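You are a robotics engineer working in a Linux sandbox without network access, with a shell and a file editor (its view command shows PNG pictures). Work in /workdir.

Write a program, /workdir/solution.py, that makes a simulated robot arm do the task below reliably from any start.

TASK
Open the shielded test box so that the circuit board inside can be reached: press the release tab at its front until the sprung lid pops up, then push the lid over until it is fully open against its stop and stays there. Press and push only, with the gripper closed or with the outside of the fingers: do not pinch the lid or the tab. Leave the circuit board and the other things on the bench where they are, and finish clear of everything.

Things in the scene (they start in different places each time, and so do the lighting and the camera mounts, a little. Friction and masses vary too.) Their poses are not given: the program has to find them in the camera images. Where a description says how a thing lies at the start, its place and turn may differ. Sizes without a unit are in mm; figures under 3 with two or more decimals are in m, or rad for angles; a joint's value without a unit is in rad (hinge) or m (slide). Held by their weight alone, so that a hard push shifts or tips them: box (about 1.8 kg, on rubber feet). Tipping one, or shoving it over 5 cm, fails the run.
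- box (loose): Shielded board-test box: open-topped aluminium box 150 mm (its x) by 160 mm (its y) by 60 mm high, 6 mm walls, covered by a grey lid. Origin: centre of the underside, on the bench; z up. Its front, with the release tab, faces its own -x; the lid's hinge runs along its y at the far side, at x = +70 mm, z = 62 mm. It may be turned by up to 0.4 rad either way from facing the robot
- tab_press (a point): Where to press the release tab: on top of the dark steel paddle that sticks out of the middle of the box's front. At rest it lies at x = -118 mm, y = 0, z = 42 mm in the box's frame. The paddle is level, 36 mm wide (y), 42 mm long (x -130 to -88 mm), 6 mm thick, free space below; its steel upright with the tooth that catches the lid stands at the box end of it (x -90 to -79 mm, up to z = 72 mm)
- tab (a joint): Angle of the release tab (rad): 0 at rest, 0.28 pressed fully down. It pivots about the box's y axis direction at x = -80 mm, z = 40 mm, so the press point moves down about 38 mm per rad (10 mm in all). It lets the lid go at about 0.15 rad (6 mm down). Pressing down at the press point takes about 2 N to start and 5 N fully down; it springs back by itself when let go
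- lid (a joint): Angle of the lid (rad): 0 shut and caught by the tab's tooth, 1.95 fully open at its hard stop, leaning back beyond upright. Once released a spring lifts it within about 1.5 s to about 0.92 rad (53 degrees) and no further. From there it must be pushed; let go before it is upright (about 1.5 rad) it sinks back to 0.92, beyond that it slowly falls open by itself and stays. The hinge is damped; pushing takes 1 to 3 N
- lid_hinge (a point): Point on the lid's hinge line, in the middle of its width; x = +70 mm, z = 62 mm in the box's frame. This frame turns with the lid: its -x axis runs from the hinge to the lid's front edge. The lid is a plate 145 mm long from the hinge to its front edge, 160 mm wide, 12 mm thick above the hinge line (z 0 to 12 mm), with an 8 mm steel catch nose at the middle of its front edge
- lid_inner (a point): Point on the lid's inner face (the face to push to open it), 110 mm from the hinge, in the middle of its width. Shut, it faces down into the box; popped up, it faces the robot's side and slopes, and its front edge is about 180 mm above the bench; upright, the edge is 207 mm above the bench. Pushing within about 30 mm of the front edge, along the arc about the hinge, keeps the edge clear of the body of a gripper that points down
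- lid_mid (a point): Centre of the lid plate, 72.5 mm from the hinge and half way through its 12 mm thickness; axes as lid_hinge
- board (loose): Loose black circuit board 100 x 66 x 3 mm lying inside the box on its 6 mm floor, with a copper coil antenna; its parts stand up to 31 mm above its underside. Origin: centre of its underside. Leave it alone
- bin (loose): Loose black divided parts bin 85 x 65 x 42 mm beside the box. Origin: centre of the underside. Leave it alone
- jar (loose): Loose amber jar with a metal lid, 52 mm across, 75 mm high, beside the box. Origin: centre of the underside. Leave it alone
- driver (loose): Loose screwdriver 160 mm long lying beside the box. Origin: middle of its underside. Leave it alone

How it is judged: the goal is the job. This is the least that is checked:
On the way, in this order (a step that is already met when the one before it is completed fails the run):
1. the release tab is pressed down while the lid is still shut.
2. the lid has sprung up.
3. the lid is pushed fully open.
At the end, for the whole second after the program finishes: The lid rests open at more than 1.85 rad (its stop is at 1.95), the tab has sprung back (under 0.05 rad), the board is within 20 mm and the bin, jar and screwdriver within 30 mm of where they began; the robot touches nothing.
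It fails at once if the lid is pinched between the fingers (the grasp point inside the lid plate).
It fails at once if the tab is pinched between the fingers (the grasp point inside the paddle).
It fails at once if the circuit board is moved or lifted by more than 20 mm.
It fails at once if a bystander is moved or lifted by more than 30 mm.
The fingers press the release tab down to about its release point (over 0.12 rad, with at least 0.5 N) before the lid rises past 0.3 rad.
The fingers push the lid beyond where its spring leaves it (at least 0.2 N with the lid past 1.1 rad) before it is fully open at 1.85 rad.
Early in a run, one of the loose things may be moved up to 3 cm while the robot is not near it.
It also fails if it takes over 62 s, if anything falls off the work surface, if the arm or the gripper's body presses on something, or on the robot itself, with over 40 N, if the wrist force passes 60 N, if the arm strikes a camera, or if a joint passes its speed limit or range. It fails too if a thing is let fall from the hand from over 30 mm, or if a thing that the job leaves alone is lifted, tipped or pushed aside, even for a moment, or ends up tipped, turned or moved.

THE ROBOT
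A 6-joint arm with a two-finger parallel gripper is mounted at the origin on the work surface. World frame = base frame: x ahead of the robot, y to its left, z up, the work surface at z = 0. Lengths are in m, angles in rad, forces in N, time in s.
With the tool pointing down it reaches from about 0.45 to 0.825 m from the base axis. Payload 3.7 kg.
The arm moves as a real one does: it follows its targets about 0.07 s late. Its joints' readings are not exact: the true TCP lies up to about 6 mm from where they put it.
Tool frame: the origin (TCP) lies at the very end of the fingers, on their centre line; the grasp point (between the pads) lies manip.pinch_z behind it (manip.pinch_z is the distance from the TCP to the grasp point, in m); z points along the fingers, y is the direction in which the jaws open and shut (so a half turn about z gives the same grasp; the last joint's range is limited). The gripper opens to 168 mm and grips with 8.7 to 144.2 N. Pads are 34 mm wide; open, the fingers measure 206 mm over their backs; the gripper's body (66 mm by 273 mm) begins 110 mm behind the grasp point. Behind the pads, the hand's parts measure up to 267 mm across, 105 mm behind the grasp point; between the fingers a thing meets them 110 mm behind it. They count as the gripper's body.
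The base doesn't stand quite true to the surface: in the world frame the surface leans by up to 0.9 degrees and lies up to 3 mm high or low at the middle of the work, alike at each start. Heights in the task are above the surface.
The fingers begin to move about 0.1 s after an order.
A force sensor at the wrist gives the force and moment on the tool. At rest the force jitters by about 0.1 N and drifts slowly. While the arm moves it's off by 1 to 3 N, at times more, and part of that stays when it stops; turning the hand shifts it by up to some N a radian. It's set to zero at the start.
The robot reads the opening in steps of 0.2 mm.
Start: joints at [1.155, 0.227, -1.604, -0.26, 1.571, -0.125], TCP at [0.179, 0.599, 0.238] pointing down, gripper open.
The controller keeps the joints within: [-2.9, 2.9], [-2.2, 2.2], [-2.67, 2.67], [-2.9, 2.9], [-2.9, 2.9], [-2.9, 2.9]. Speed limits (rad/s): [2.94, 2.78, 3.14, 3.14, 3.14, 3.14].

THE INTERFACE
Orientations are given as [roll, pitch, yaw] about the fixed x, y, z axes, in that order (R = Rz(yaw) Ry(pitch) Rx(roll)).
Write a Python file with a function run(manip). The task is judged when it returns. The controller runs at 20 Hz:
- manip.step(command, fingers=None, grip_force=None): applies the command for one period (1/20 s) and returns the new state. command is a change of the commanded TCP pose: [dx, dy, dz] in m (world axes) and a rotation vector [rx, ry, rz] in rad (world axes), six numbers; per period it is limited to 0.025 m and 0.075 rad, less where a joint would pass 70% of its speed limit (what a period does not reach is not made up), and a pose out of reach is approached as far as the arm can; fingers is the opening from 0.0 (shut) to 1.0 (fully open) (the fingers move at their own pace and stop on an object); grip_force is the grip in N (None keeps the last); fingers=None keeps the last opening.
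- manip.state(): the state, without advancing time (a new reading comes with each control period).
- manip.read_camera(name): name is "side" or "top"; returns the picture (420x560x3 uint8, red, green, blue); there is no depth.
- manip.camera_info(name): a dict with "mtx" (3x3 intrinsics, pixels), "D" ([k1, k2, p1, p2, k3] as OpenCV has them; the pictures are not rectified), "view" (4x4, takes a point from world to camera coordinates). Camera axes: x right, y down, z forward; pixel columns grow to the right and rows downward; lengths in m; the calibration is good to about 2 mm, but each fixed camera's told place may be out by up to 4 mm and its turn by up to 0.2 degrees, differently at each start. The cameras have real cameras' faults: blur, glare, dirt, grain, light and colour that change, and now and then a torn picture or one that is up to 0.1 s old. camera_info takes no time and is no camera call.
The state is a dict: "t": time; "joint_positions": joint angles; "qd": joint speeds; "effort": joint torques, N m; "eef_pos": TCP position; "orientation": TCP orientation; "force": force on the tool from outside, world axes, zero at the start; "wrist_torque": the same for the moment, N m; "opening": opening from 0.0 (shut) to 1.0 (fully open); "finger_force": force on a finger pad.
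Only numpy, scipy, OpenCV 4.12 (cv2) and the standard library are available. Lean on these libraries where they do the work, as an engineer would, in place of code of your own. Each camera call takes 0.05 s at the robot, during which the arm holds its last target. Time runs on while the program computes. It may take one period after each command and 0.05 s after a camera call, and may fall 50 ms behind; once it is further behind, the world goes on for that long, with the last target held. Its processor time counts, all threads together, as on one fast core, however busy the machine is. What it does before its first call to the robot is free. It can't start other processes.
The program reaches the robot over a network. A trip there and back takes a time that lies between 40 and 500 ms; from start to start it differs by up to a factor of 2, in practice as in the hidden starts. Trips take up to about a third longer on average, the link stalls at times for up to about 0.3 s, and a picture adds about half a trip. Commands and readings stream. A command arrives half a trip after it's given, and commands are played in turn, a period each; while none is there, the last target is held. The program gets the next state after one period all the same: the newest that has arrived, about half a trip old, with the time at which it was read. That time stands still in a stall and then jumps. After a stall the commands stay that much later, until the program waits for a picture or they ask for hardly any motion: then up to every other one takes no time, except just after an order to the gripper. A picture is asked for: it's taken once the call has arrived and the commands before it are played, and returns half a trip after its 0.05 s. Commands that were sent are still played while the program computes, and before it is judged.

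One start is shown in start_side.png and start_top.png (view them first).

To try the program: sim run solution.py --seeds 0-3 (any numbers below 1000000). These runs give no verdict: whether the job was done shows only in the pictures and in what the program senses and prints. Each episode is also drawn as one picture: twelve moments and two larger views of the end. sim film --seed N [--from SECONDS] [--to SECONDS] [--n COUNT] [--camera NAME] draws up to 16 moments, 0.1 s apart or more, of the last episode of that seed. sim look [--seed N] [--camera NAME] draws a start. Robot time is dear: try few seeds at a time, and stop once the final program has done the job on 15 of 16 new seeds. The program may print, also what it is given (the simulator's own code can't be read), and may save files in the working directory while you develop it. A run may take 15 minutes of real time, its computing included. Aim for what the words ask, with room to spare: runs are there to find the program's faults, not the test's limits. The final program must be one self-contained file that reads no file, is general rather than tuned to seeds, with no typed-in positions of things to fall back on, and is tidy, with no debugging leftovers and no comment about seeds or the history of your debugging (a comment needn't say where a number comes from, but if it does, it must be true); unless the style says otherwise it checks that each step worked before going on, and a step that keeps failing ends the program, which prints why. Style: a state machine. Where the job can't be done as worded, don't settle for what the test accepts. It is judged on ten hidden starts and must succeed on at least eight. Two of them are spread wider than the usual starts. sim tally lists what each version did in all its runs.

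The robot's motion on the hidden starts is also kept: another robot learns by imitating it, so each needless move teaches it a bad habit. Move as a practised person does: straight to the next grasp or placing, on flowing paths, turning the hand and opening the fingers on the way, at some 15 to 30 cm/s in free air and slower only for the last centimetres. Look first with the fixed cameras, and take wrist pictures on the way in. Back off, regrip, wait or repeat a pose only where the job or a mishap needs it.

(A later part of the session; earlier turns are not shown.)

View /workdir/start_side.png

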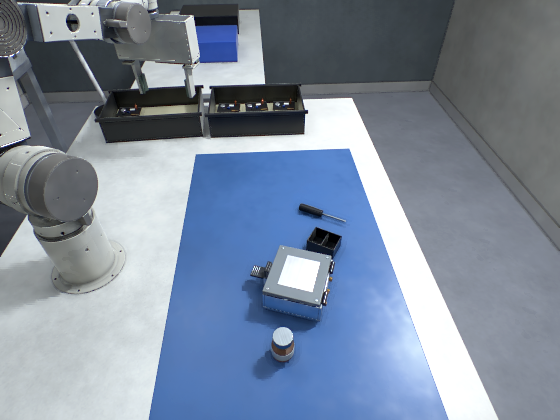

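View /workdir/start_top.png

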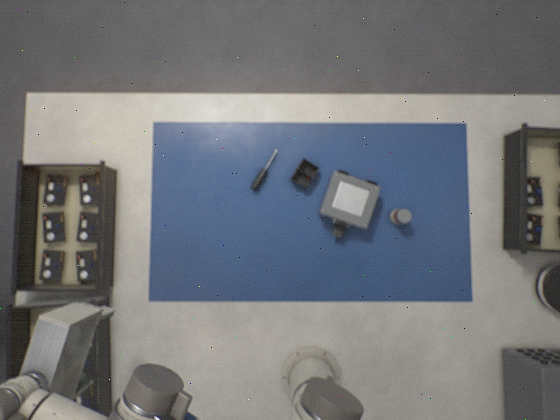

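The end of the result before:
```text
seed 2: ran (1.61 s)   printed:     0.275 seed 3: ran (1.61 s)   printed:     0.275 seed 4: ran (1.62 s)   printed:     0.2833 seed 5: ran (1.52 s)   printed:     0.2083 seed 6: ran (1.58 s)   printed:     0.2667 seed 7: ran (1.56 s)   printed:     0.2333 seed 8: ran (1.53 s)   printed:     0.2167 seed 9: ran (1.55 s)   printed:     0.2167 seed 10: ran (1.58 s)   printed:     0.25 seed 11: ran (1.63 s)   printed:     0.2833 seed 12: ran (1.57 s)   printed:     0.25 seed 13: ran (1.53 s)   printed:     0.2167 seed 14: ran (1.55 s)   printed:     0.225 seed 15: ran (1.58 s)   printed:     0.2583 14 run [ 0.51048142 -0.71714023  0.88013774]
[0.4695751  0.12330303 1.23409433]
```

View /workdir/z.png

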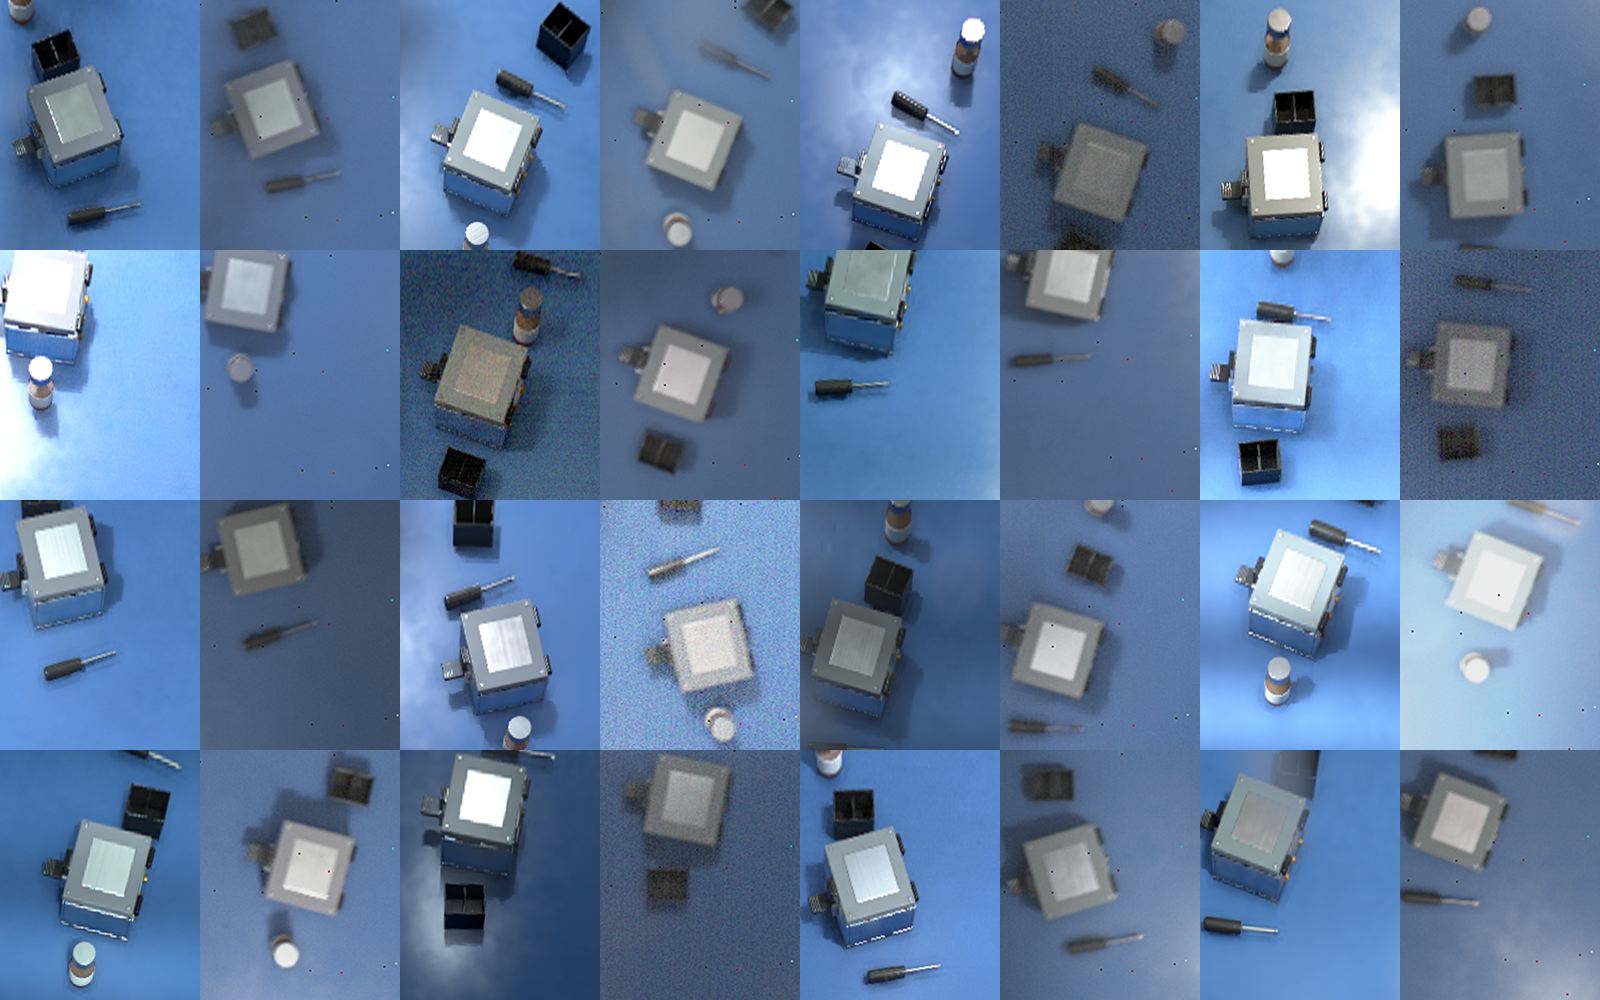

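```bash
cd /workdir; cat > vis.py <<'E'
import numpy as np, cv2
LID_TOP=.074
class View:
    def __init__(s,img,info):
        s.K=np.asarray(info['mtx']);s.V=np.asarray(info['view']);s.D=np.asarray(info['D'])
        if s.D.any(): img=cv2.undistort(img,s.K,s.D)
        s.P=s.K@s.V[:3]
        med=cv2.medianBlur(img,3)
        img=np.where(cv2.absdiff(img,med)>40,med,img)
        r,g,b=cv2.split(cv2.log(cv2.GaussianBlur(img.astype(np.float32),(0,0),.8)+25))
        s.f=cv2.merge([(r+g+b)/3,1.5*(b-r)])
        s.g=cv2.merge([cv2.Sobel(s.f,-1,1,0,scale=1/8),cv2.Sobel(s.f,-1,0,1,scale=1/8)])
    def project(s,p):
        q=p@s.P[:,:3].T+s.P[:,3]
        return (q[...,:2]/q[...,2:]).astype(np.float32)
    def strength(s,seg):
        e=s.project(seg);a=e[...,0,:];d=e[...,1,:]-a
        pts=a[...,None,:]+d[...,None,:]*np.linspace(.08,.92,7,dtype=np.float32)[:,None]
        g=cv2.remap(s.g,pts.reshape(len(seg),-1,2),None,cv2.INTER_LINEAR).reshape(*pts.shape[:-1],4).mean(-2)
        d/=np.linalg.norm(d,axis=-1,keepdims=True)+1e-6
        m=np.linalg.norm(g[...,:2]*d[...,1:]-g[...,2:]*d[...,:1],axis=-1)
        return m/(m+.06)
def rect(x0,x1,hy,z,n):
    c=np.array([[x0,-hy,z],[x1,-hy,z],[x1,hy,z],[x0,hy,z],[x0,-hy,z]])
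    p=np.concatenate([np.linspace(a,b,n,endpoint=False) for a,b in zip(c,c[1:])])
    return np.stack([p,np.roll(p,-1,0)],1)
MODEL=rect(-.075,.07,.08,LID_TOP,3)
def place(poses,m):
    x,y,a=np.asarray(poses,float).T[...,None,None];c,s=np.cos(a),np.sin(a)
    return np.stack([x+c*m[...,0]-s*m[...,1],y+s*m[...,0]+c*m[...,1],0*x+m[...,2]],-1)
def coarse(views):
    cell=.005;n=200;best=(-1,)
    for yaw in np.arange(-.96,.97,.08):
        c,s=np.cos(yaw),np.sin(yaw)
        A=np.array([[c*cell,-s*cell,0],[s*cell,c*cell,0],[0,0,LID_TOP],[0,0,1]])
        A[:2,2]=np.array([.62,0])-A[:2,:2]@[n/2,n/2]
        tot=0
        for v in views:
            f=cv2.warpPerspective(v.f,v.P@A,(n,n),flags=cv2.INTER_LINEAR|cv2.WARP_INVERSE_MAP,borderMode=cv2.BORDER_REPLICATE)
            for dx,dy,k,sh,ax in((1,0,(1,27),(-15,14),1),(0,1,(25,1),(-16,16),0)):
                m=cv2.magnitude(*cv2.split(cv2.blur(cv2.Sobel(f,-1,dx,dy,scale=1/8),k)))
                m=m/(m+.06)
                tot=tot+sum(np.roll(m,-q,ax) for q in sh)
        _,sc,_,(i,j)=cv2.minMaxLoc(tot)
        best=max(best,(sc/8,*(A@[i,j,1])[:2],yaw))
    return np.array(best[1:]),best[0]
G=np.stack(np.meshgrid(*[np.arange(-2,3)]*3),-1).reshape(-1,3)
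def refine(v,p,model):
    for st in(.004,.002,.001,.0004):
        c=p+G*[st,st,st*8]
        sc=v.strength(place(c,model)).mean(1);p=c[sc.argmax()]
    return p,sc.max()
E
cat > t1.py <<'E'
from vis import *
import pickle,glob,time
np.set_printoptions(precision=4,suppress=True)
acc={0:0,1:0}
for f in sorted(glob.glob('data/*')):
    d=pickle.load(open(f,'rb'));t=time.process_time()
    vs=[View(d[c][0],d[c+'i']) for c in('side','top')]
    p,s=coarse(vs);t1=time.process_time();r=[refine(v,p,MODEL) for v in vs]
    print(f[5:8],p,round(s,2),r[1][0],(r[0][0]-r[1][0])*1000,'%.2f %.2f r=%.3f t=%.3f %.3f'%(r[0][1],r[1][1],np.hypot(*p[:2]),t1-t,time.process_time()-t1))
    for k,c in enumerate(('side','top')):
        X,Y=np.meshgrid(np.arange(-.16,.12,.0004),np.arange(.12,-.12,-.0004))
        u=vs[k].project(place([r[k][0]],np.stack([X,Y,0*X+.074],-1))[0])
        acc[k]=acc[k]+cv2.remap(d[c][0][...,::-1].astype('f'),u,None,cv2.INTER_CUBIC)/16
cv2.imwrite('z.png',np.hstack([acc[0],acc[1]]))
for k in(0,1):
    g=acc[k].mean(2)
    from scipy.signal import find_peaks
    a=abs(np.gradient(g[230:370].mean(0)));print('x',X[0,find_peaks(a,.6)[0]]);a=abs(np.gradient(g[:,330:450].mean(1)));print('y',Y[find_peaks(a,.6)[0],0])
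E
python3 t1.py
```

View /workdir/z.png

```text
c0_ [0.5679 0.0301 0.32  ] 0.74 [0.5649 0.0335 0.3568] [ 3.6 -9.4  0. ] 0.80 0.68 r=0.569 t=0.135 0.009
c1_ [ 0.6064 -0.0322 -0.4   ] 0.8 [ 0.6094 -0.0306 -0.3872] [-4.6  0.4 -8. ] 0.79 0.72 r=0.607 t=0.098 0.007
d02 [ 0.6202 -0.0949 -0.32  ] 0.77 [ 0.6222 -0.0949 -0.328 ] [-1.6  3.6  3.2] 0.73 0.71 r=0.627 t=0.089 0.007
d03 [ 0.5927 -0.0975  0.08  ] 0.81 [ 0.5917 -0.0999  0.0688] [-0.6  2.4 -4.8] 0.82 0.72 r=0.601 t=0.092 0.007
d04 [ 0.5122  0.1795 -0.16  ] 0.78 [ 0.5142  0.1761 -0.1728] [ 0.   3.8 -6.4] 0.76 0.72 r=0.543 t=0.088 0.006
d05 [ 0.5836  0.0015 -0.32  ] 0.8 [ 0.584   0.0019 -0.336 ] [0.2 0.6 3.2] 0.80 0.71 r=0.584 t=0.088 0.006
d06 [ 0.562   0.2047 -0.24  ] 0.79 [ 0.562   0.2013 -0.2192] [-2.4  4.8  3.2] 0.82 0.71 r=0.598 t=0.084 0.006
d07 [ 0.5668  0.0243 -0.08  ] 0.78 [ 0.5638  0.0207 -0.0992] [ 2.4  5.  -8. ] 0.82 0.70 r=0.567 t=0.084 0.006
d08 [0.5419 0.1508 0.24  ] 0.78 [0.5429 0.1524 0.232 ] [-2.6 -4.6 -8. ] 0.77 0.72 r=0.563 t=0.142 0.010
d09 [ 0.6344 -0.0377  0.24  ] 0.77 [ 0.6388 -0.0397  0.224 ] [-8.4  1.4  0. ] 0.79 0.71 r=0.635 t=0.135 0.009
d10 [ 0.5363 -0.046  -0.32  ] 0.73 [ 0.5363 -0.0506 -0.2832] [-2.   8.6  0. ] 0.72 0.72 r=0.538 t=0.136 0.010
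d11 [ 0.6143  0.0893 -0.4   ] 0.75 [ 0.6107  0.0883 -0.3728] [ 4.6  3.4 -8. ] 0.77 0.66 r=0.621 t=0.138 0.010
d12 [ 0.6393  0.0159 -0.24  ] 0.78 [ 0.6413  0.0143 -0.2608] [-4.6  2.2  9.6] 0.75 0.74 r=0.640 t=0.135 0.010
d13 [ 0.5937  0.1511 -0.16  ] 0.76 [ 0.5947  0.1511 -0.192 ] [-4.   2.  -3.2] 0.76 0.69 r=0.613 t=0.135 0.009
d14 [0.5599 0.0064 0.32  ] 0.77 [0.5609 0.0088 0.2944] [  0.4  -5.4 -11.2] 0.78 0.68 r=0.560 t=0.089 0.008
d15 [ 0.5394  0.1047 -0.4   ] 0.75 [ 0.5414  0.1061 -0.3632] [-2.4 -2.  -1.6] 0.73 0.70 r=0.549 t=0.099 0.007
x [-0.126  -0.1112 -0.0908 -0.0876 -0.084  -0.0744 -0.0448  0.044   0.048
  0.0692  0.0804]
y [ 0.0896  0.0796  0.05   -0.044  -0.0492 -0.0792 -0.0884 -0.0932]
x [-0.1092 -0.09   -0.0768 -0.0452  0.0448  0.072 ]
y [ 0.0804  0.05   -0.05   -0.0804]
[ WARN:0@3.123] global loadsave.cpp:1063 imwrite_ Unsupported depth image for selected encoder is fallbacked to CV_8U.
```

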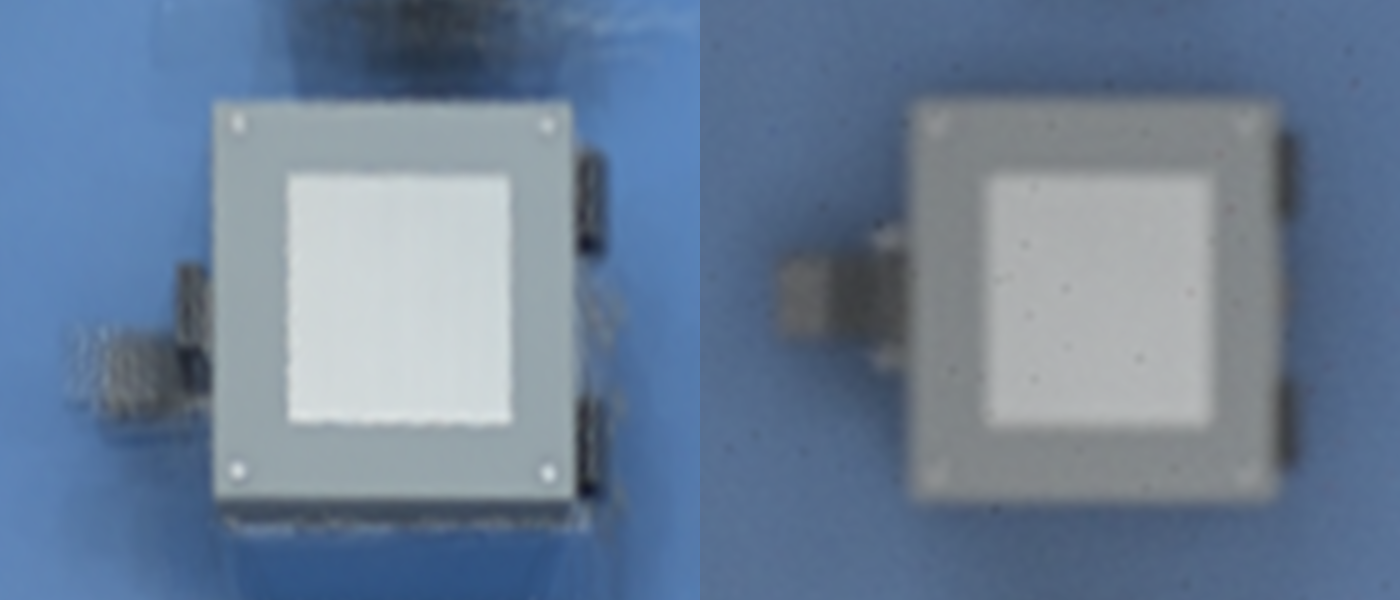

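```bash
cd /workdir; cat > ex.py <<'E'
import sys;sys.path.insert(0,'/workdir')
import pickle,os
exec(open('/workdir/vis.py').read())
from scipy.spatial.transform import Rotation as R
MODEL=np.concatenate([MODEL,rect(-.045,.045,.05,.075,2)])
def run(m):
    L={'s':[],'im':[]}
    for c in('side','top'):L[c+'i']=m.camera_info(c)
    def pic(tag):
        r=[m.read_camera(c) for c in('side','top')];L['im'].append((tag,r,m.state()));return r
    vs=[View(i,L[c+'i']) for i,c in zip(pic('start'),('side','top'))]
    p,s=coarse(vs);box=np.mean([refine(v,p,MODEL)[0] for v in vs],0);L['box']=box;print(box)
    s=m.state();cur=np.r_[s['eef_pos'],s['orientation'][2]]
    def W(x,z):return np.r_[box[0]+x*np.cos(box[2]),box[1]+x*np.sin(box[2]),z,box[2]]
    def st(t):
        nonlocal cur
        d=t-cur;s=m.step([*d[:3],0,0,d[3]],fingers=0.);cur=t;L['s'].append((cur,s));return s
    def go(f,T):
        for u in np.linspace(0,1,int(T*20)+1)[1:]: st(f(u*u*(3-2*u)))
    def lin(b,T):
        a=cur;go(lambda u:a+(b-a)*u,T)
    pol=lambda p:np.r_[np.hypot(*p[:2]),np.arctan2(p[1],p[0]),p[2:]]
    a,b=pol(cur),pol(W(-.128,.1))
    def f(u):
        q=a+(b-a)*[u,u,u**3,u];return np.r_[q[0]*np.cos(q[1]),q[0]*np.sin(q[1]),q[2:]]
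    go(f,3);lin(cur,.3);pic('hover');lin(W(-.128,.056),.6);lin(cur,.3);f0=m.state()['force'];zc=None
    while cur[2]>.022:
        s=st(cur-[0,0,.0005,0]);F=s['force'][2]-f0[2]
        if zc is None and F>1.2: zc=s['eef_pos'][2]
        if F>7 or (zc and cur[2]<zc-.009):break
    lin(cur,.2);pic('press');lin(W(-.128,.09),.5);pic('rise');lin(W(-.065,.15),1);lin(cur,.5);pic('pop')
    def g(th):
        c=np.cos(th);return W(.07-max(.153*c,.122*c)-.017,.032+.153*np.sin(th))
    lin(g(.85),.5);go(lambda u:g(.85+u*.5),1);pic('mid');go(lambda u:g(1.35+u*.45),1);pic('end');lin(cur,1);pic('end2');lin(W(-.03,.25),1);pic('fin')
    pickle.dump(L,open('/workdir/ex_%d.pkl'%(box[0]*1000),'wb'))
E
sim run ex.py --seeds 10; ls . pics
```

```text
seed 10: ran (17.43 s, 0.09 s of it while the program computed)
  peaks (forces smoothed over 0.04 s; joint_speed as a share of its limit): {'wrist_N': 7.44, 'joint_speed': 0.31}
  printed:
    [ 0.53488004 -0.04629965 -0.2824    ]
seed 10 drawn, picture: /workdir/pics/film_17_10.png
1 run
.:
cap.py
data
ex.py
ex_534.pkl
pics
rect.py
start_side.png
start_top.png
t1.py
vis.py
z.png

pics:
film_17_10.png
look_1.png
look_2.png
look_3.png
```

View /workdir/pics/film_17_10.png

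```bash
cd /workdir; cat > an.py <<'E'
import pickle,numpy as np,cv2
np.set_printoptions(precision=3,suppress=True,linewidth=200)
L=pickle.load(open('ex_534.pkl','rb'));b=L['box'];c,s_=np.cos(b[2]),np.sin(b[2]);Rb=np.array([[c,s_,0],[-s_,c,0],[0,0,1]])
for i,(cu,s) in enumerate(L['s']):
    if i>50 and i%2==0 or i%10==0:print('%.2f'%s['t'],(Rb@(cu[:3]-[*b[:2],0])*1000)[[0,2]].round(1),(Rb@(s['eef_pos']-[*b[:2],0])*1000).round(1),(Rb@s['force']).round(1),(Rb@s['wrist_torque']).round(2),s['joint_positions'][1:4].round(2),round(s['opening'],2))
T=[]
for tag,r,s in L['im'][1:]:
    o=[]
    for im,c in zip(r,('side','top')):
        I=L[c+'i'];p=I['mtx']@(I['view']@[b[0]-.02,b[1],.13,1])[:3];u,v=(p[:2]/p[2]).astype(int)
        o.append(cv2.resize(im[v-80:v+80,u-80:u+80,::-1],None,fx=3,fy=3,interpolation=cv2.INTER_CUBIC))
    T.append(np.vstack(o))
cv2.imwrite('z.png',np.vstack([np.hstack(T[:4]),np.hstack(T[4:])]))
E
python3 an.py
```

View /workdir/z.png

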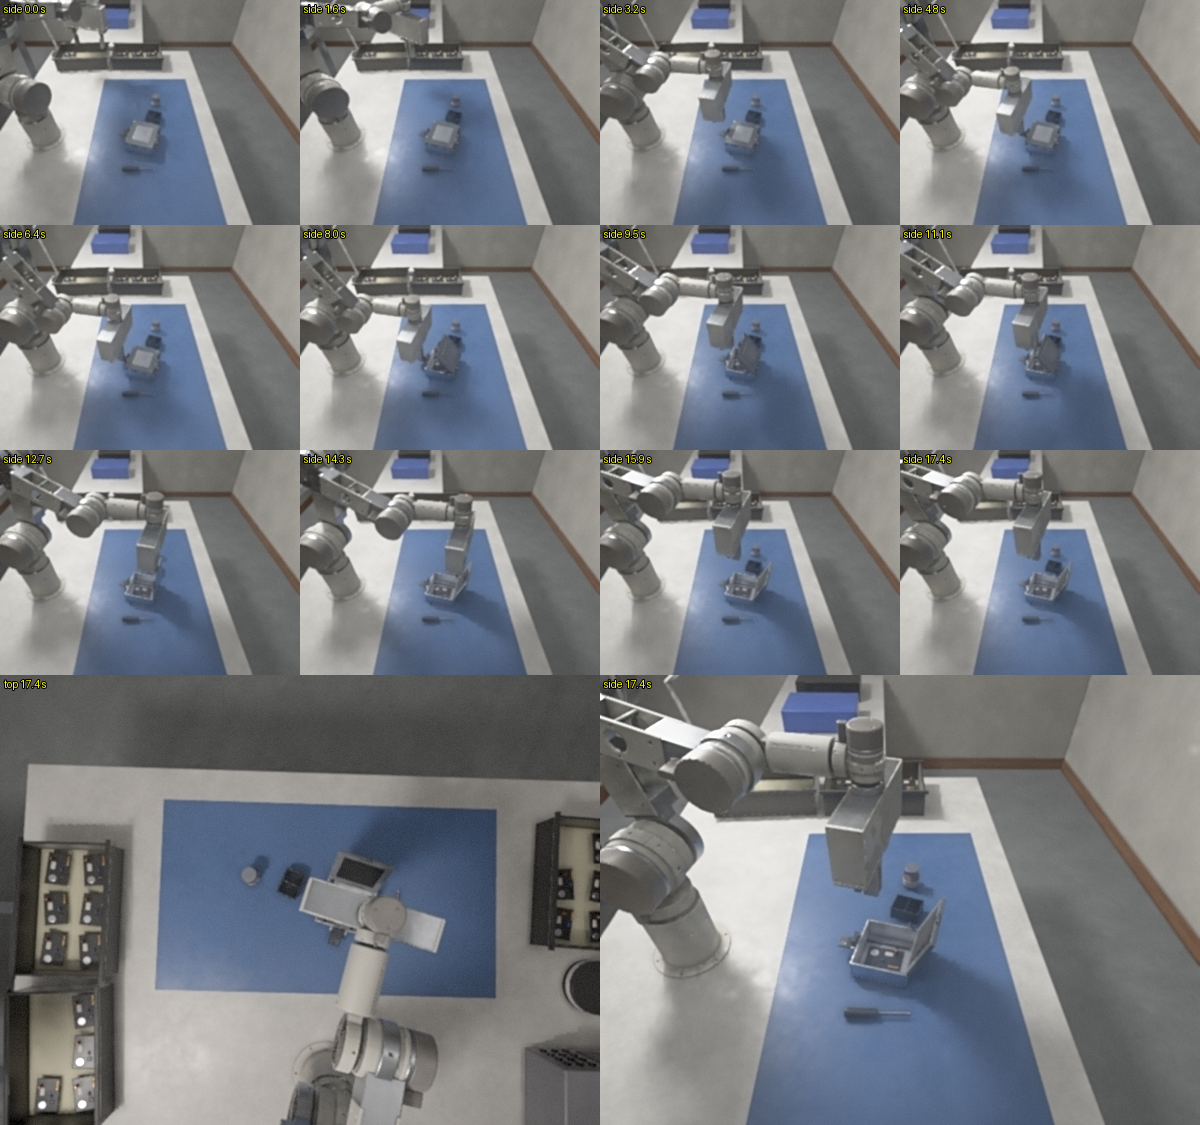

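```text
0.40 [-520.7  238.4] [-521.4  520.2  238.4] [ 0.   0.  -0.1] [0.   0.   0.01] [ 0.23 -1.6  -0.26] 1.0
0.89 [-451.7  238.3] [-478.6  507.2  238.6] [-0.8  1.1  0.2] [0.06 0.09 0.01] [ 0.19 -1.64 -0.27] 0.68
1.40 [-319.   235.3] [-389.3  466.7  237.2] [-0.4  0.5  0.1] [ 0.06 -0.04  0.  ] [ 0.12 -1.74 -0.28] 0.21
1.89 [-198.4  218.3] [-255.   362.9  229.9] [ 0.4  2.7 -0.3] [ 0.03 -0.05  0.01] [-0.02 -1.9  -0.32] 0.0
2.39 [-136.3  177. ] [-159.9  217.5  201.9] [ 1.6  1.7 -0.6] [-0.03 -0.06  0.02] [-0.15 -2.11 -0.4 ] 0.0
2.90 [-125.3  123.7] [-126.2   81.9  150.3] [ 2.4  1.9 -0.8] [-0.08 -0.02  0.  ] [-0.22 -2.35 -0.56] 0.0
3.00 [-126.  115.] [-125.    61.2  139.4] [ 2.1  2.5 -0.6] [-0.09  0.01  0.01] [-0.22 -2.39 -0.6 ] 0.0
3.10 [-126.8  108. ] [-124.6   43.2  129.5] [ 1.5  0.9 -0.1] [-0.1   0.03 -0.  ] [-0.22 -2.42 -0.64] 0.0
3.19 [-127.5  103. ] [-125.    29.3  120.9] [ 0.9  1.  -0.9] [-0.11  0.03 -0.01] [-0.21 -2.45 -0.68] 0.0
3.30 [-127.9  100.3] [-126.   16.  112.] [ 0.8  1.4 -0.9] [-0.12  0.04 -0.01] [-0.2  -2.48 -0.71] 0.0
3.39 [-128.  100.] [-126.9    7.7  106.1] [ 1.7  1.2 -0.9] [-0.13  0.06 -0.01] [-0.19 -2.5  -0.74] 0.0
3.50 [-128.  100.] [-127.8    1.7  101.4] [ 1.5  1.1 -0.8] [-0.12  0.05 -0.  ] [-0.19 -2.51 -0.76] 0.0
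3.59 [-128.  100.] [-128.2    0.    99.9] [ 1.6  1.5 -0.8] [-0.1   0.06  0.  ] [-0.18 -2.52 -0.76] 0.0
4.00 [-128.    99.1] [-128.1    0.4  100. ] [ 1.9  2.2 -0.1] [-0.02  0.04 -0.  ] [-0.18 -2.52 -0.76] 0.0
4.10 [-128.    93.1] [-127.6    0.4  100.3] [1.9 2.6 0. ] [ 0.    0.03 -0.  ] [-0.18 -2.52 -0.76] 0.0
4.21 [-128.    83.4] [-125.7    0.6   98.6] [1.8 2.4 2. ] [-0.02  0.01 -0.  ] [-0.17 -2.52 -0.79] 0.0
4.30 [-128.    72.6] [-125.7    0.6   90.7] [1.2 2.4 1.6] [-0.03  0.03  0.01] [-0.14 -2.54 -0.83] 0.0
4.41 [-128.    62.9] [-126.8    0.5   77.6] [1.6 1.9 0.2] [-0.02  0.06 -0.  ] [-0.09 -2.55 -0.89] 0.0
4.49 [-128.    56.9] [-127.7    0.4   67.7] [ 1.3  1.6 -1. ] [-0.01  0.04  0.01] [-0.05 -2.56 -0.94] 0.0
4.61 [-128.   56.] [-129.1    0.3   56.9] [ 2.5  1.5 -1.4] [-0.    0.02  0.01] [-0.01 -2.57 -0.99] 0.0
4.71 [-128.   56.] [-129.9    0.3   53.5] [ 1.4  1.9 -2. ] [-0.03  0.08 -0.  ] [ 0.   -2.58 -1.  ] 0.0
4.80 [-128.   56.] [-128.6    0.4   55.3] [1.8 2.  0.2] [-0.03  0.02  0.01] [-0.   -2.58 -1.  ] 0.0
4.80 [-128.    55.5] [-128.6    0.4   55.3] [1.8 2.  0.2] [-0.03  0.02  0.01] [-0.   -2.58 -1.  ] 0.0
4.80 [-128.    54.5] [-128.6    0.4   55.3] [1.8 2.  0.2] [-0.03  0.02  0.01] [-0.   -2.58 -1.  ] 0.0
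5.10 [-128.    53.5] [-127.3    0.4   57.4] [ 1.7  2.1 -0.1] [-0.01  0.05  0.  ] [-0.01 -2.58 -1.  ] 0.0
5.21 [-128.    52.5] [-126.7    0.5   57.6] [1.5 2.1 0.3] [-0.01  0.04 -0.  ] [-0.   -2.58 -1.01] 0.0
5.30 [-128.    51.5] [-126.4    0.4   56.6] [2.2 1.8 0.3] [-0.01  0.02 -0.01] [ 0.   -2.58 -1.01] 0.0
5.41 [-128.    50.5] [-127.3    0.3   54.3] [ 1.8  2.3 -0.6] [-0.02  0.06  0.01] [ 0.01 -2.58 -1.02] 0.0
5.51 [-128.    49.5] [-127.8    0.2   52.8] [ 1.9  2.3 -0.1] [-0.02  0.05 -0.01] [ 0.01 -2.58 -1.02] 0.0
5.54 [-128.    48.5] [-127.8    0.2   52.4] [ 1.8  2.1 -0.2] [-0.02  0.05  0.01] [ 0.02 -2.58 -1.03] 0.0
5.70 [-128.    47.5] [-127.8    0.1   50.8] [ 1.7  2.  -0. ] [-0.01  0.04 -0.  ] [ 0.02 -2.58 -1.03] 0.0
5.80 [-128.    46.5] [-127.9    0.1   49.7] [ 1.7  1.9 -0.1] [-0.02  0.03 -0.02] [ 0.03 -2.58 -1.04] 0.0
5.91 [-128.    45.5] [-127.9    0.1   48.6] [ 1.6  2.3 -0. ] [-0.01  0.04  0.  ] [ 0.03 -2.58 -1.05] 0.0
6.01 [-128.    44.5] [-127.9    0.1   47.6] [ 1.5  2.3 -0. ] [-0.02  0.04 -0.01] [ 0.04 -2.58 -1.05] 0.0
6.10 [-128.    43.5] [-128.     0.1   46.7] [ 1.6  1.9 -0. ] [-0.01  0.03 -0.  ] [ 0.04 -2.58 -1.06] 0.0
6.20 [-128.    42.5] [-128.     0.1   45.7] [ 1.7  1.8 -0.1] [-0.02  0.03  0.01] [ 0.05 -2.59 -1.06] 0.0
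6.31 [-128.    41.5] [-128.     0.1   44.6] [ 1.8  1.9 -0.3] [-0.02  0.03  0.01] [ 0.05 -2.59 -1.07] 0.0
6.40 [-128.    40.5] [-128.     0.1   43.7] [ 1.7  2.1 -0. ] [-0.02  0.03 -0.01] [ 0.06 -2.59 -1.08] 0.0
6.50 [-128.    39.5] [-128.     0.1   42.7] [1.8 2.  0.2] [-0.03  0.04  0.  ] [ 0.06 -2.59 -1.08] 0.0
6.61 [-128.    38.5] [-128.     0.1   41.6] [-0.2  1.7  2.9] [-0.16  0.5  -0.02] [ 0.07 -2.59 -1.09] 0.0
6.71 [-128.    37.5] [-128.     0.1   40.6] [-0.3  1.5  3.5] [-0.17  0.65 -0.05] [ 0.07 -2.59 -1.09] 0.0
6.80 [-128.    36.5] [-127.9    0.1   39.7] [-0.6  1.7  3.7] [-0.16  0.67 -0.03] [ 0.08 -2.59 -1.1 ] 0.0
6.90 [-128.    35.5] [-127.9    0.1   38.7] [-0.8  1.5  4.1] [-0.18  0.66 -0.03] [ 0.08 -2.59 -1.1 ] 0.0
6.94 [-128.    34.5] [-127.9    0.1   38.3] [-0.6  1.5  4.3] [-0.2   0.65 -0.02] [ 0.09 -2.59 -1.11] 0.0
7.10 [-128.    33.5] [-127.8    0.1   36.8] [-0.2  1.4  4.3] [-0.24  0.49 -0.03] [ 0.09 -2.59 -1.12] 0.0
7.21 [-128.   33.] [-127.7    0.1   35.8] [0.7 1.  4.8] [-0.29  0.32 -0.03] [ 0.1  -2.59 -1.12] 0.0
7.30 [-128.   33.] [-127.6    0.1   34.9] [0.9 0.9 5.3] [-0.32  0.17 -0.02] [ 0.1  -2.59 -1.13] 0.0
7.78 [-128.    34.6] [-127.5    0.1   33.3] [3.2 1.8 6.8] [-0.15 -0.46 -0.  ] [ 0.11 -2.59 -1.14] 0.0
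7.87 [-128.    45.3] [-127.8    0.1   33.3] [6.2 2.2 6.9] [-0.01 -1.16  0.03] [ 0.11 -2.59 -1.14] 0.0
7.97 [-128.    61.5] [-132.    -0.2   36.2] [ 3.   1.4 -0.1] [ 0.05 -0.49  0.04] [ 0.08 -2.59 -1.09] 0.0
8.07 [-128.    77.7] [-132.5   -0.3   52.2] [ 1.6  2.4 -1.4] [-0.01  0.07  0.  ] [ 0.   -2.58 -0.99] 0.0
8.17 [-128.    88.4] [-129.5   -0.1   71.3] [1.4 2.9 1.3] [-0.02  0.01 -0.01] [-0.07 -2.56 -0.91] 0.0
8.57 [-127.5   90.4] [-129.4   -0.1   87.8] [ 1.7  1.8 -0.7] [-0.02  0.03  0.01] [-0.14 -2.53 -0.82] 0.0
8.67 [-124.2   93.6] [-129.6   -0.1   87.5] [ 1.5  1.9 -0.1] [-0.02  0.05 -0.  ] [-0.14 -2.53 -0.81] 0.0
8.78 [-118.2   99.4] [-127.8    0.    89.5] [ 0.7  1.9 -1.7] [-0.02  0.14 -0.  ] [-0.14 -2.52 -0.8 ] 0.0
8.88 [-110.2  106.9] [-121.4    0.2   96. ] [ 0.8  2.3 -0.6] [-0.01  0.08  0.  ] [-0.14 -2.5  -0.78] 0.0
8.97 [-101.2  115.5] [-113.6    0.2  103.7] [ 1.   2.1 -0.8] [-0.01  0.05 -0.  ] [-0.14 -2.47 -0.75] 0.0
9.07 [-91.8 124.5] [-104.3    0.2  112.9] [ 1.4  1.6 -0. ] [-0.01  0.06  0.  ] [-0.14 -2.43 -0.72] 0.0
9.17 [-82.8 133.1] [-94.8   0.2 122. ] [1.8 2.6 0.6] [-0.03  0.03  0.01] [-0.14 -2.39 -0.69] 0.0
9.27 [-74.8 140.6] [-85.5   0.2 130.9] [ 2.   1.3 -0.1] [-0.01  0.02  0.01] [-0.13 -2.35 -0.65] 0.0
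9.37 [-68.8 146.4] [-76.9   0.2 138.9] [1.8 1.9 0.1] [-0.01  0.02  0.01] [-0.12 -2.31 -0.62] 0.0
9.47 [-65.5 149.6] [-70.    0.2 145.5] [2.4 1.5 0.1] [-0.02 -0.03 -0.01] [-0.11 -2.28 -0.6 ] 0.0
9.57 [-65. 150.] [-65.7   0.1 149.4] [2.2 1.8 0.6] [-0.01 -0.05 -0.01] [-0.11 -2.26 -0.59] 0.0
9.67 [-65. 150.] [-64.5   0.1 150.4] [2.3 2.2 0.4] [-0.01 -0.03  0.  ] [-0.11 -2.26 -0.58] 0.0
9.77 [-65. 150.] [-64.7   0.1 150.3] [ 1.7  2.  -0.1] [-0.02  0.04  0.  ] [-0.11 -2.26 -0.58] 0.0
9.87 [-65. 150.] [-64.7   0.1 150.3] [ 1.7  2.1 -0. ] [-0.02  0.03 -0.  ] [-0.11 -2.26 -0.58] 0.0
9.97 [-65. 150.] [-64.9   0.1 150.1] [ 1.7  2.  -0. ] [-0.02  0.03  0.  ] [-0.11 -2.26 -0.58] 0.0
10.36 [-64.5 149.9] [-65.    0.1 150.1] [ 1.7  2.1 -0.2] [-0.01  0.03  0.  ] [-0.11 -2.26 -0.58] 0.0
10.46 [-61.3 149.3] [-65.    0.1 150.1] [1.8 2.  0.2] [-0.    0.03 -0.  ] [-0.11 -2.26 -0.58] 0.0
10.57 [-56.5 148.5] [-63.1   0.2 149.9] [ 1.7  1.8 -0.1] [-0.02  0.08 -0.  ] [-0.1  -2.25 -0.58] 0.0
10.66 [-51.7 147.6] [-58.8   0.3 149.4] [1.8 1.9 0.4] [-0.02  0.06  0.01] [-0.09 -2.24 -0.59] 0.0
10.75 [-48.5 147. ] [-54.1   0.2 147.9] [1.9 1.3 0.9] [-0.02  0.02  0.01] [-0.07 -2.23 -0.59] 0.0
10.86 [-47.6 147.3] [-49.8   0.1 146.1] [ 2.1  2.  -0.8] [-0.02 -0.04  0.  ] [-0.05 -2.22 -0.6 ] 0.0
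10.97 [-44.4 150. ] [-48.2   0.1 145.8] [ 1.6  2.3 -1.2] [-0.02  0.07 -0.01] [-0.04 -2.21 -0.6 ] 0.0
11.07 [-38.7 154.5] [-46.    0.2 148.5] [ 0.4  1.8 -1.2] [-0.01  0.14  0.  ] [-0.04 -2.21 -0.59] 0.0
11.16 [-30.8 160. ] [-40.9   0.3 153.7] [1.3 1.9 0.3] [-0.01  0.1   0.  ] [-0.04 -2.19 -0.58] 0.0
11.26 [-21.4 165.7] [-33.5   0.3 159.3] [ 0.9  2.4 -0.9] [0.04 0.31 0.01] [-0.03 -2.16 -0.56] 0.0
11.36 [-11.3 170.9] [-24.7   0.3 164.7] [0.1 2.  0.4] [ 0.13  0.39 -0.01] [-0.01 -2.12 -0.54] 0.0
11.46 [ -1.1 175.1] [-14.6   0.4 170.2] [ 0.7  3.1 -0.4] [0.16 0.3  0.02] [ 0.01 -2.08 -0.52] 0.0
11.57 [  7.9 178.2] [ -3.4   0.4 175.1] [1.4 3.1 0.2] [0.2  0.25 0.02] [ 0.03 -2.04 -0.5 ] 0.0
11.66 [ 15.  180.2] [  5.4   0.4 178.2] [1.1 3.  0.2] [0.19 0.22 0.01] [ 0.05 -2.   -0.49] 0.0
11.77 [ 19.  181.2] [ 13.9   0.4 180.4] [1.8 2.5 0.8] [ 0.05  0.12 -0.01] [ 0.08 -1.97 -0.48] 0.0
12.17 [ 20.  181.4] [ 19.9   0.3 182. ] [1.8 2.  0.1] [-0.02  0.07 -0.01] [ 0.09 -1.95 -0.47] 0.0
12.27 [ 23.6 182.1] [ 19.9   0.2 182. ] [1.7 2.  0.3] [-0.01  0.08 -0.01] [ 0.09 -1.95 -0.47] 0.0
12.37 [ 30.1 183.3] [ 21.6   0.3 182.6] [ 0.6  2.3 -0.5] [-0.03  0.28 -0.01] [ 0.09 -1.94 -0.47] 0.0
12.47 [ 38.6 184.3] [ 27.8   0.4 184.2] [-0.   1.8 -0.3] [-0.05  0.23 -0.  ] [ 0.11 -1.92 -0.46] 0.0
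12.57 [ 48.5 184.9] [ 36.9   0.3 184.8] [0.4 1.8 0.6] [ 0.    0.22 -0.01] [ 0.13 -1.89 -0.46] 0.0
12.67 [ 57.6 184.9] [ 45.2   0.2 184.7] [ 1.7  2.1 -0.6] [-0.01  0.17  0.  ] [ 0.16 -1.86 -0.45] 0.0
12.78 [ 65.5 184.2] [ 55.4   0.2 184.6] [2.1 2.8 0.6] [ 0.07  0.14 -0.01] [ 0.19 -1.83 -0.44] 0.0
12.86 [ 72.3 183.1] [ 62.1   0.2 183.9] [1.9 1.9 0.3] [-0.01  0.11 -0.  ] [ 0.21 -1.81 -0.44] 0.0
12.96 [ 77.5 181.9] [ 69.4   0.2 183.1] [2.2 2.3 0.7] [0.03 0.08 0.  ] [ 0.23 -1.78 -0.44] 0.0
12.96 [ 80.3 181.1] [ 69.4   0.2 183.1] [2.2 2.3 0.7] [0.03 0.08 0.  ] [ 0.23 -1.78 -0.44] 0.0
13.55 [ 80.7 181. ] [ 80.8   0.2 181.3] [ 1.8  2.1 -0.1] [-0.03  0.03  0.  ] [ 0.26 -1.75 -0.44] 0.0
13.65 [ 80.7 181. ] [ 80.8   0.2 181.3] [ 1.7  2.  -0.2] [-0.01  0.04 -0.  ] [ 0.26 -1.75 -0.44] 0.0
13.76 [ 80.7 181. ] [ 80.8   0.2 181.3] [ 1.7  2.1 -0.1] [-0.    0.02  0.01] [ 0.26 -1.75 -0.44] 0.0
13.85 [ 80.7 181. ] [ 80.8   0.1 181.3] [ 1.9  2.  -0.2] [-0.03  0.03 -0.02] [ 0.26 -1.75 -0.44] 0.0
13.95 [ 80.7 181. ] [ 80.8   0.1 181.3] [ 1.8  2.1 -0.1] [-0.02  0.03 -0.  ] [ 0.26 -1.75 -0.44] 0.0
14.06 [ 80.7 181. ] [ 80.9   0.1 181.4] [ 1.8  2.  -0.1] [-0.01  0.03  0.  ] [ 0.26 -1.75 -0.44] 0.0
14.16 [ 80.7 181. ] [ 80.9   0.1 181.4] [ 1.8  1.9 -0.1] [-0.02  0.03  0.  ] [ 0.26 -1.75 -0.44] 0.0
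14.25 [ 80.7 181. ] [ 80.9   0.1 181.4] [ 1.9  2.  -0. ] [-0.01  0.03  0.  ] [ 0.26 -1.75 -0.44] 0.0
14.36 [ 80.7 181. ] [ 80.9   0.1 181.4] [1.8 2.1 0. ] [-0.01  0.03 -0.  ] [ 0.26 -1.75 -0.44] 0.0
14.45 [ 80.7 181. ] [ 80.8   0.1 181.3] [ 1.7  2.  -0.1] [-0.01  0.04  0.01] [ 0.26 -1.75 -0.44] 0.0
14.85 [ 79.9 181.5] [ 80.8   0.1 181.2] [ 1.8  2.  -0.1] [-0.01  0.03 -0.01] [ 0.26 -1.75 -0.44] 0.0
14.95 [ 74.  185.2] [ 80.5   0.1 181. ] [ 2.5  2.2 -0.3] [-0.01 -0.05  0.  ] [ 0.26 -1.75 -0.44] 0.0
15.05 [ 63.4 191.8] [ 76.6  -0.1 181.2] [ 3.5  2.5 -1. ] [-0.   -0.13 -0.01] [ 0.25 -1.76 -0.44] 0.0
15.16 [ 49.5 200.4] [ 66.4  -0.5 186.5] [ 3.3  2.1 -1.2] [-0.02 -0.08  0.01] [ 0.22 -1.78 -0.42] 0.0
15.26 [ 33.6 210.3] [ 53.8  -0.8 196.1] [ 1.1  2.6 -0.8] [-0.02 -0.05  0.  ] [ 0.17 -1.81 -0.41] 0.0
15.35 [ 17.1 220.7] [ 40.   -0.8 205.8] [ 2.   2.1 -0.1] [-0.01 -0.    0.01] [ 0.12 -1.84 -0.38] 0.0
15.46 [  1.2 230.6] [ 22.2  -0.7 217.6] [0.8 2.3 0.9] [-0.02  0.05  0.  ] [ 0.05 -1.87 -0.35] 0.0
15.56 [-12.7 239.2] [  6.1  -0.6 228.4] [ 2.5  2.7 -0.4] [-0.    0.09  0.01] [-0.01 -1.9  -0.32] 0.0
15.66 [-23.3 245.8] [ -8.4  -0.6 238.2] [0.9 2.2 0.6] [-0.02  0.13  0.01] [-0.06 -1.92 -0.29] 0.0
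15.74 [-29.2 249.5] [-18.3  -0.5 245.1] [0.6 1.5 0.9] [-0.01  0.16 -0.01] [-0.1  -1.93 -0.27] 0.0
```

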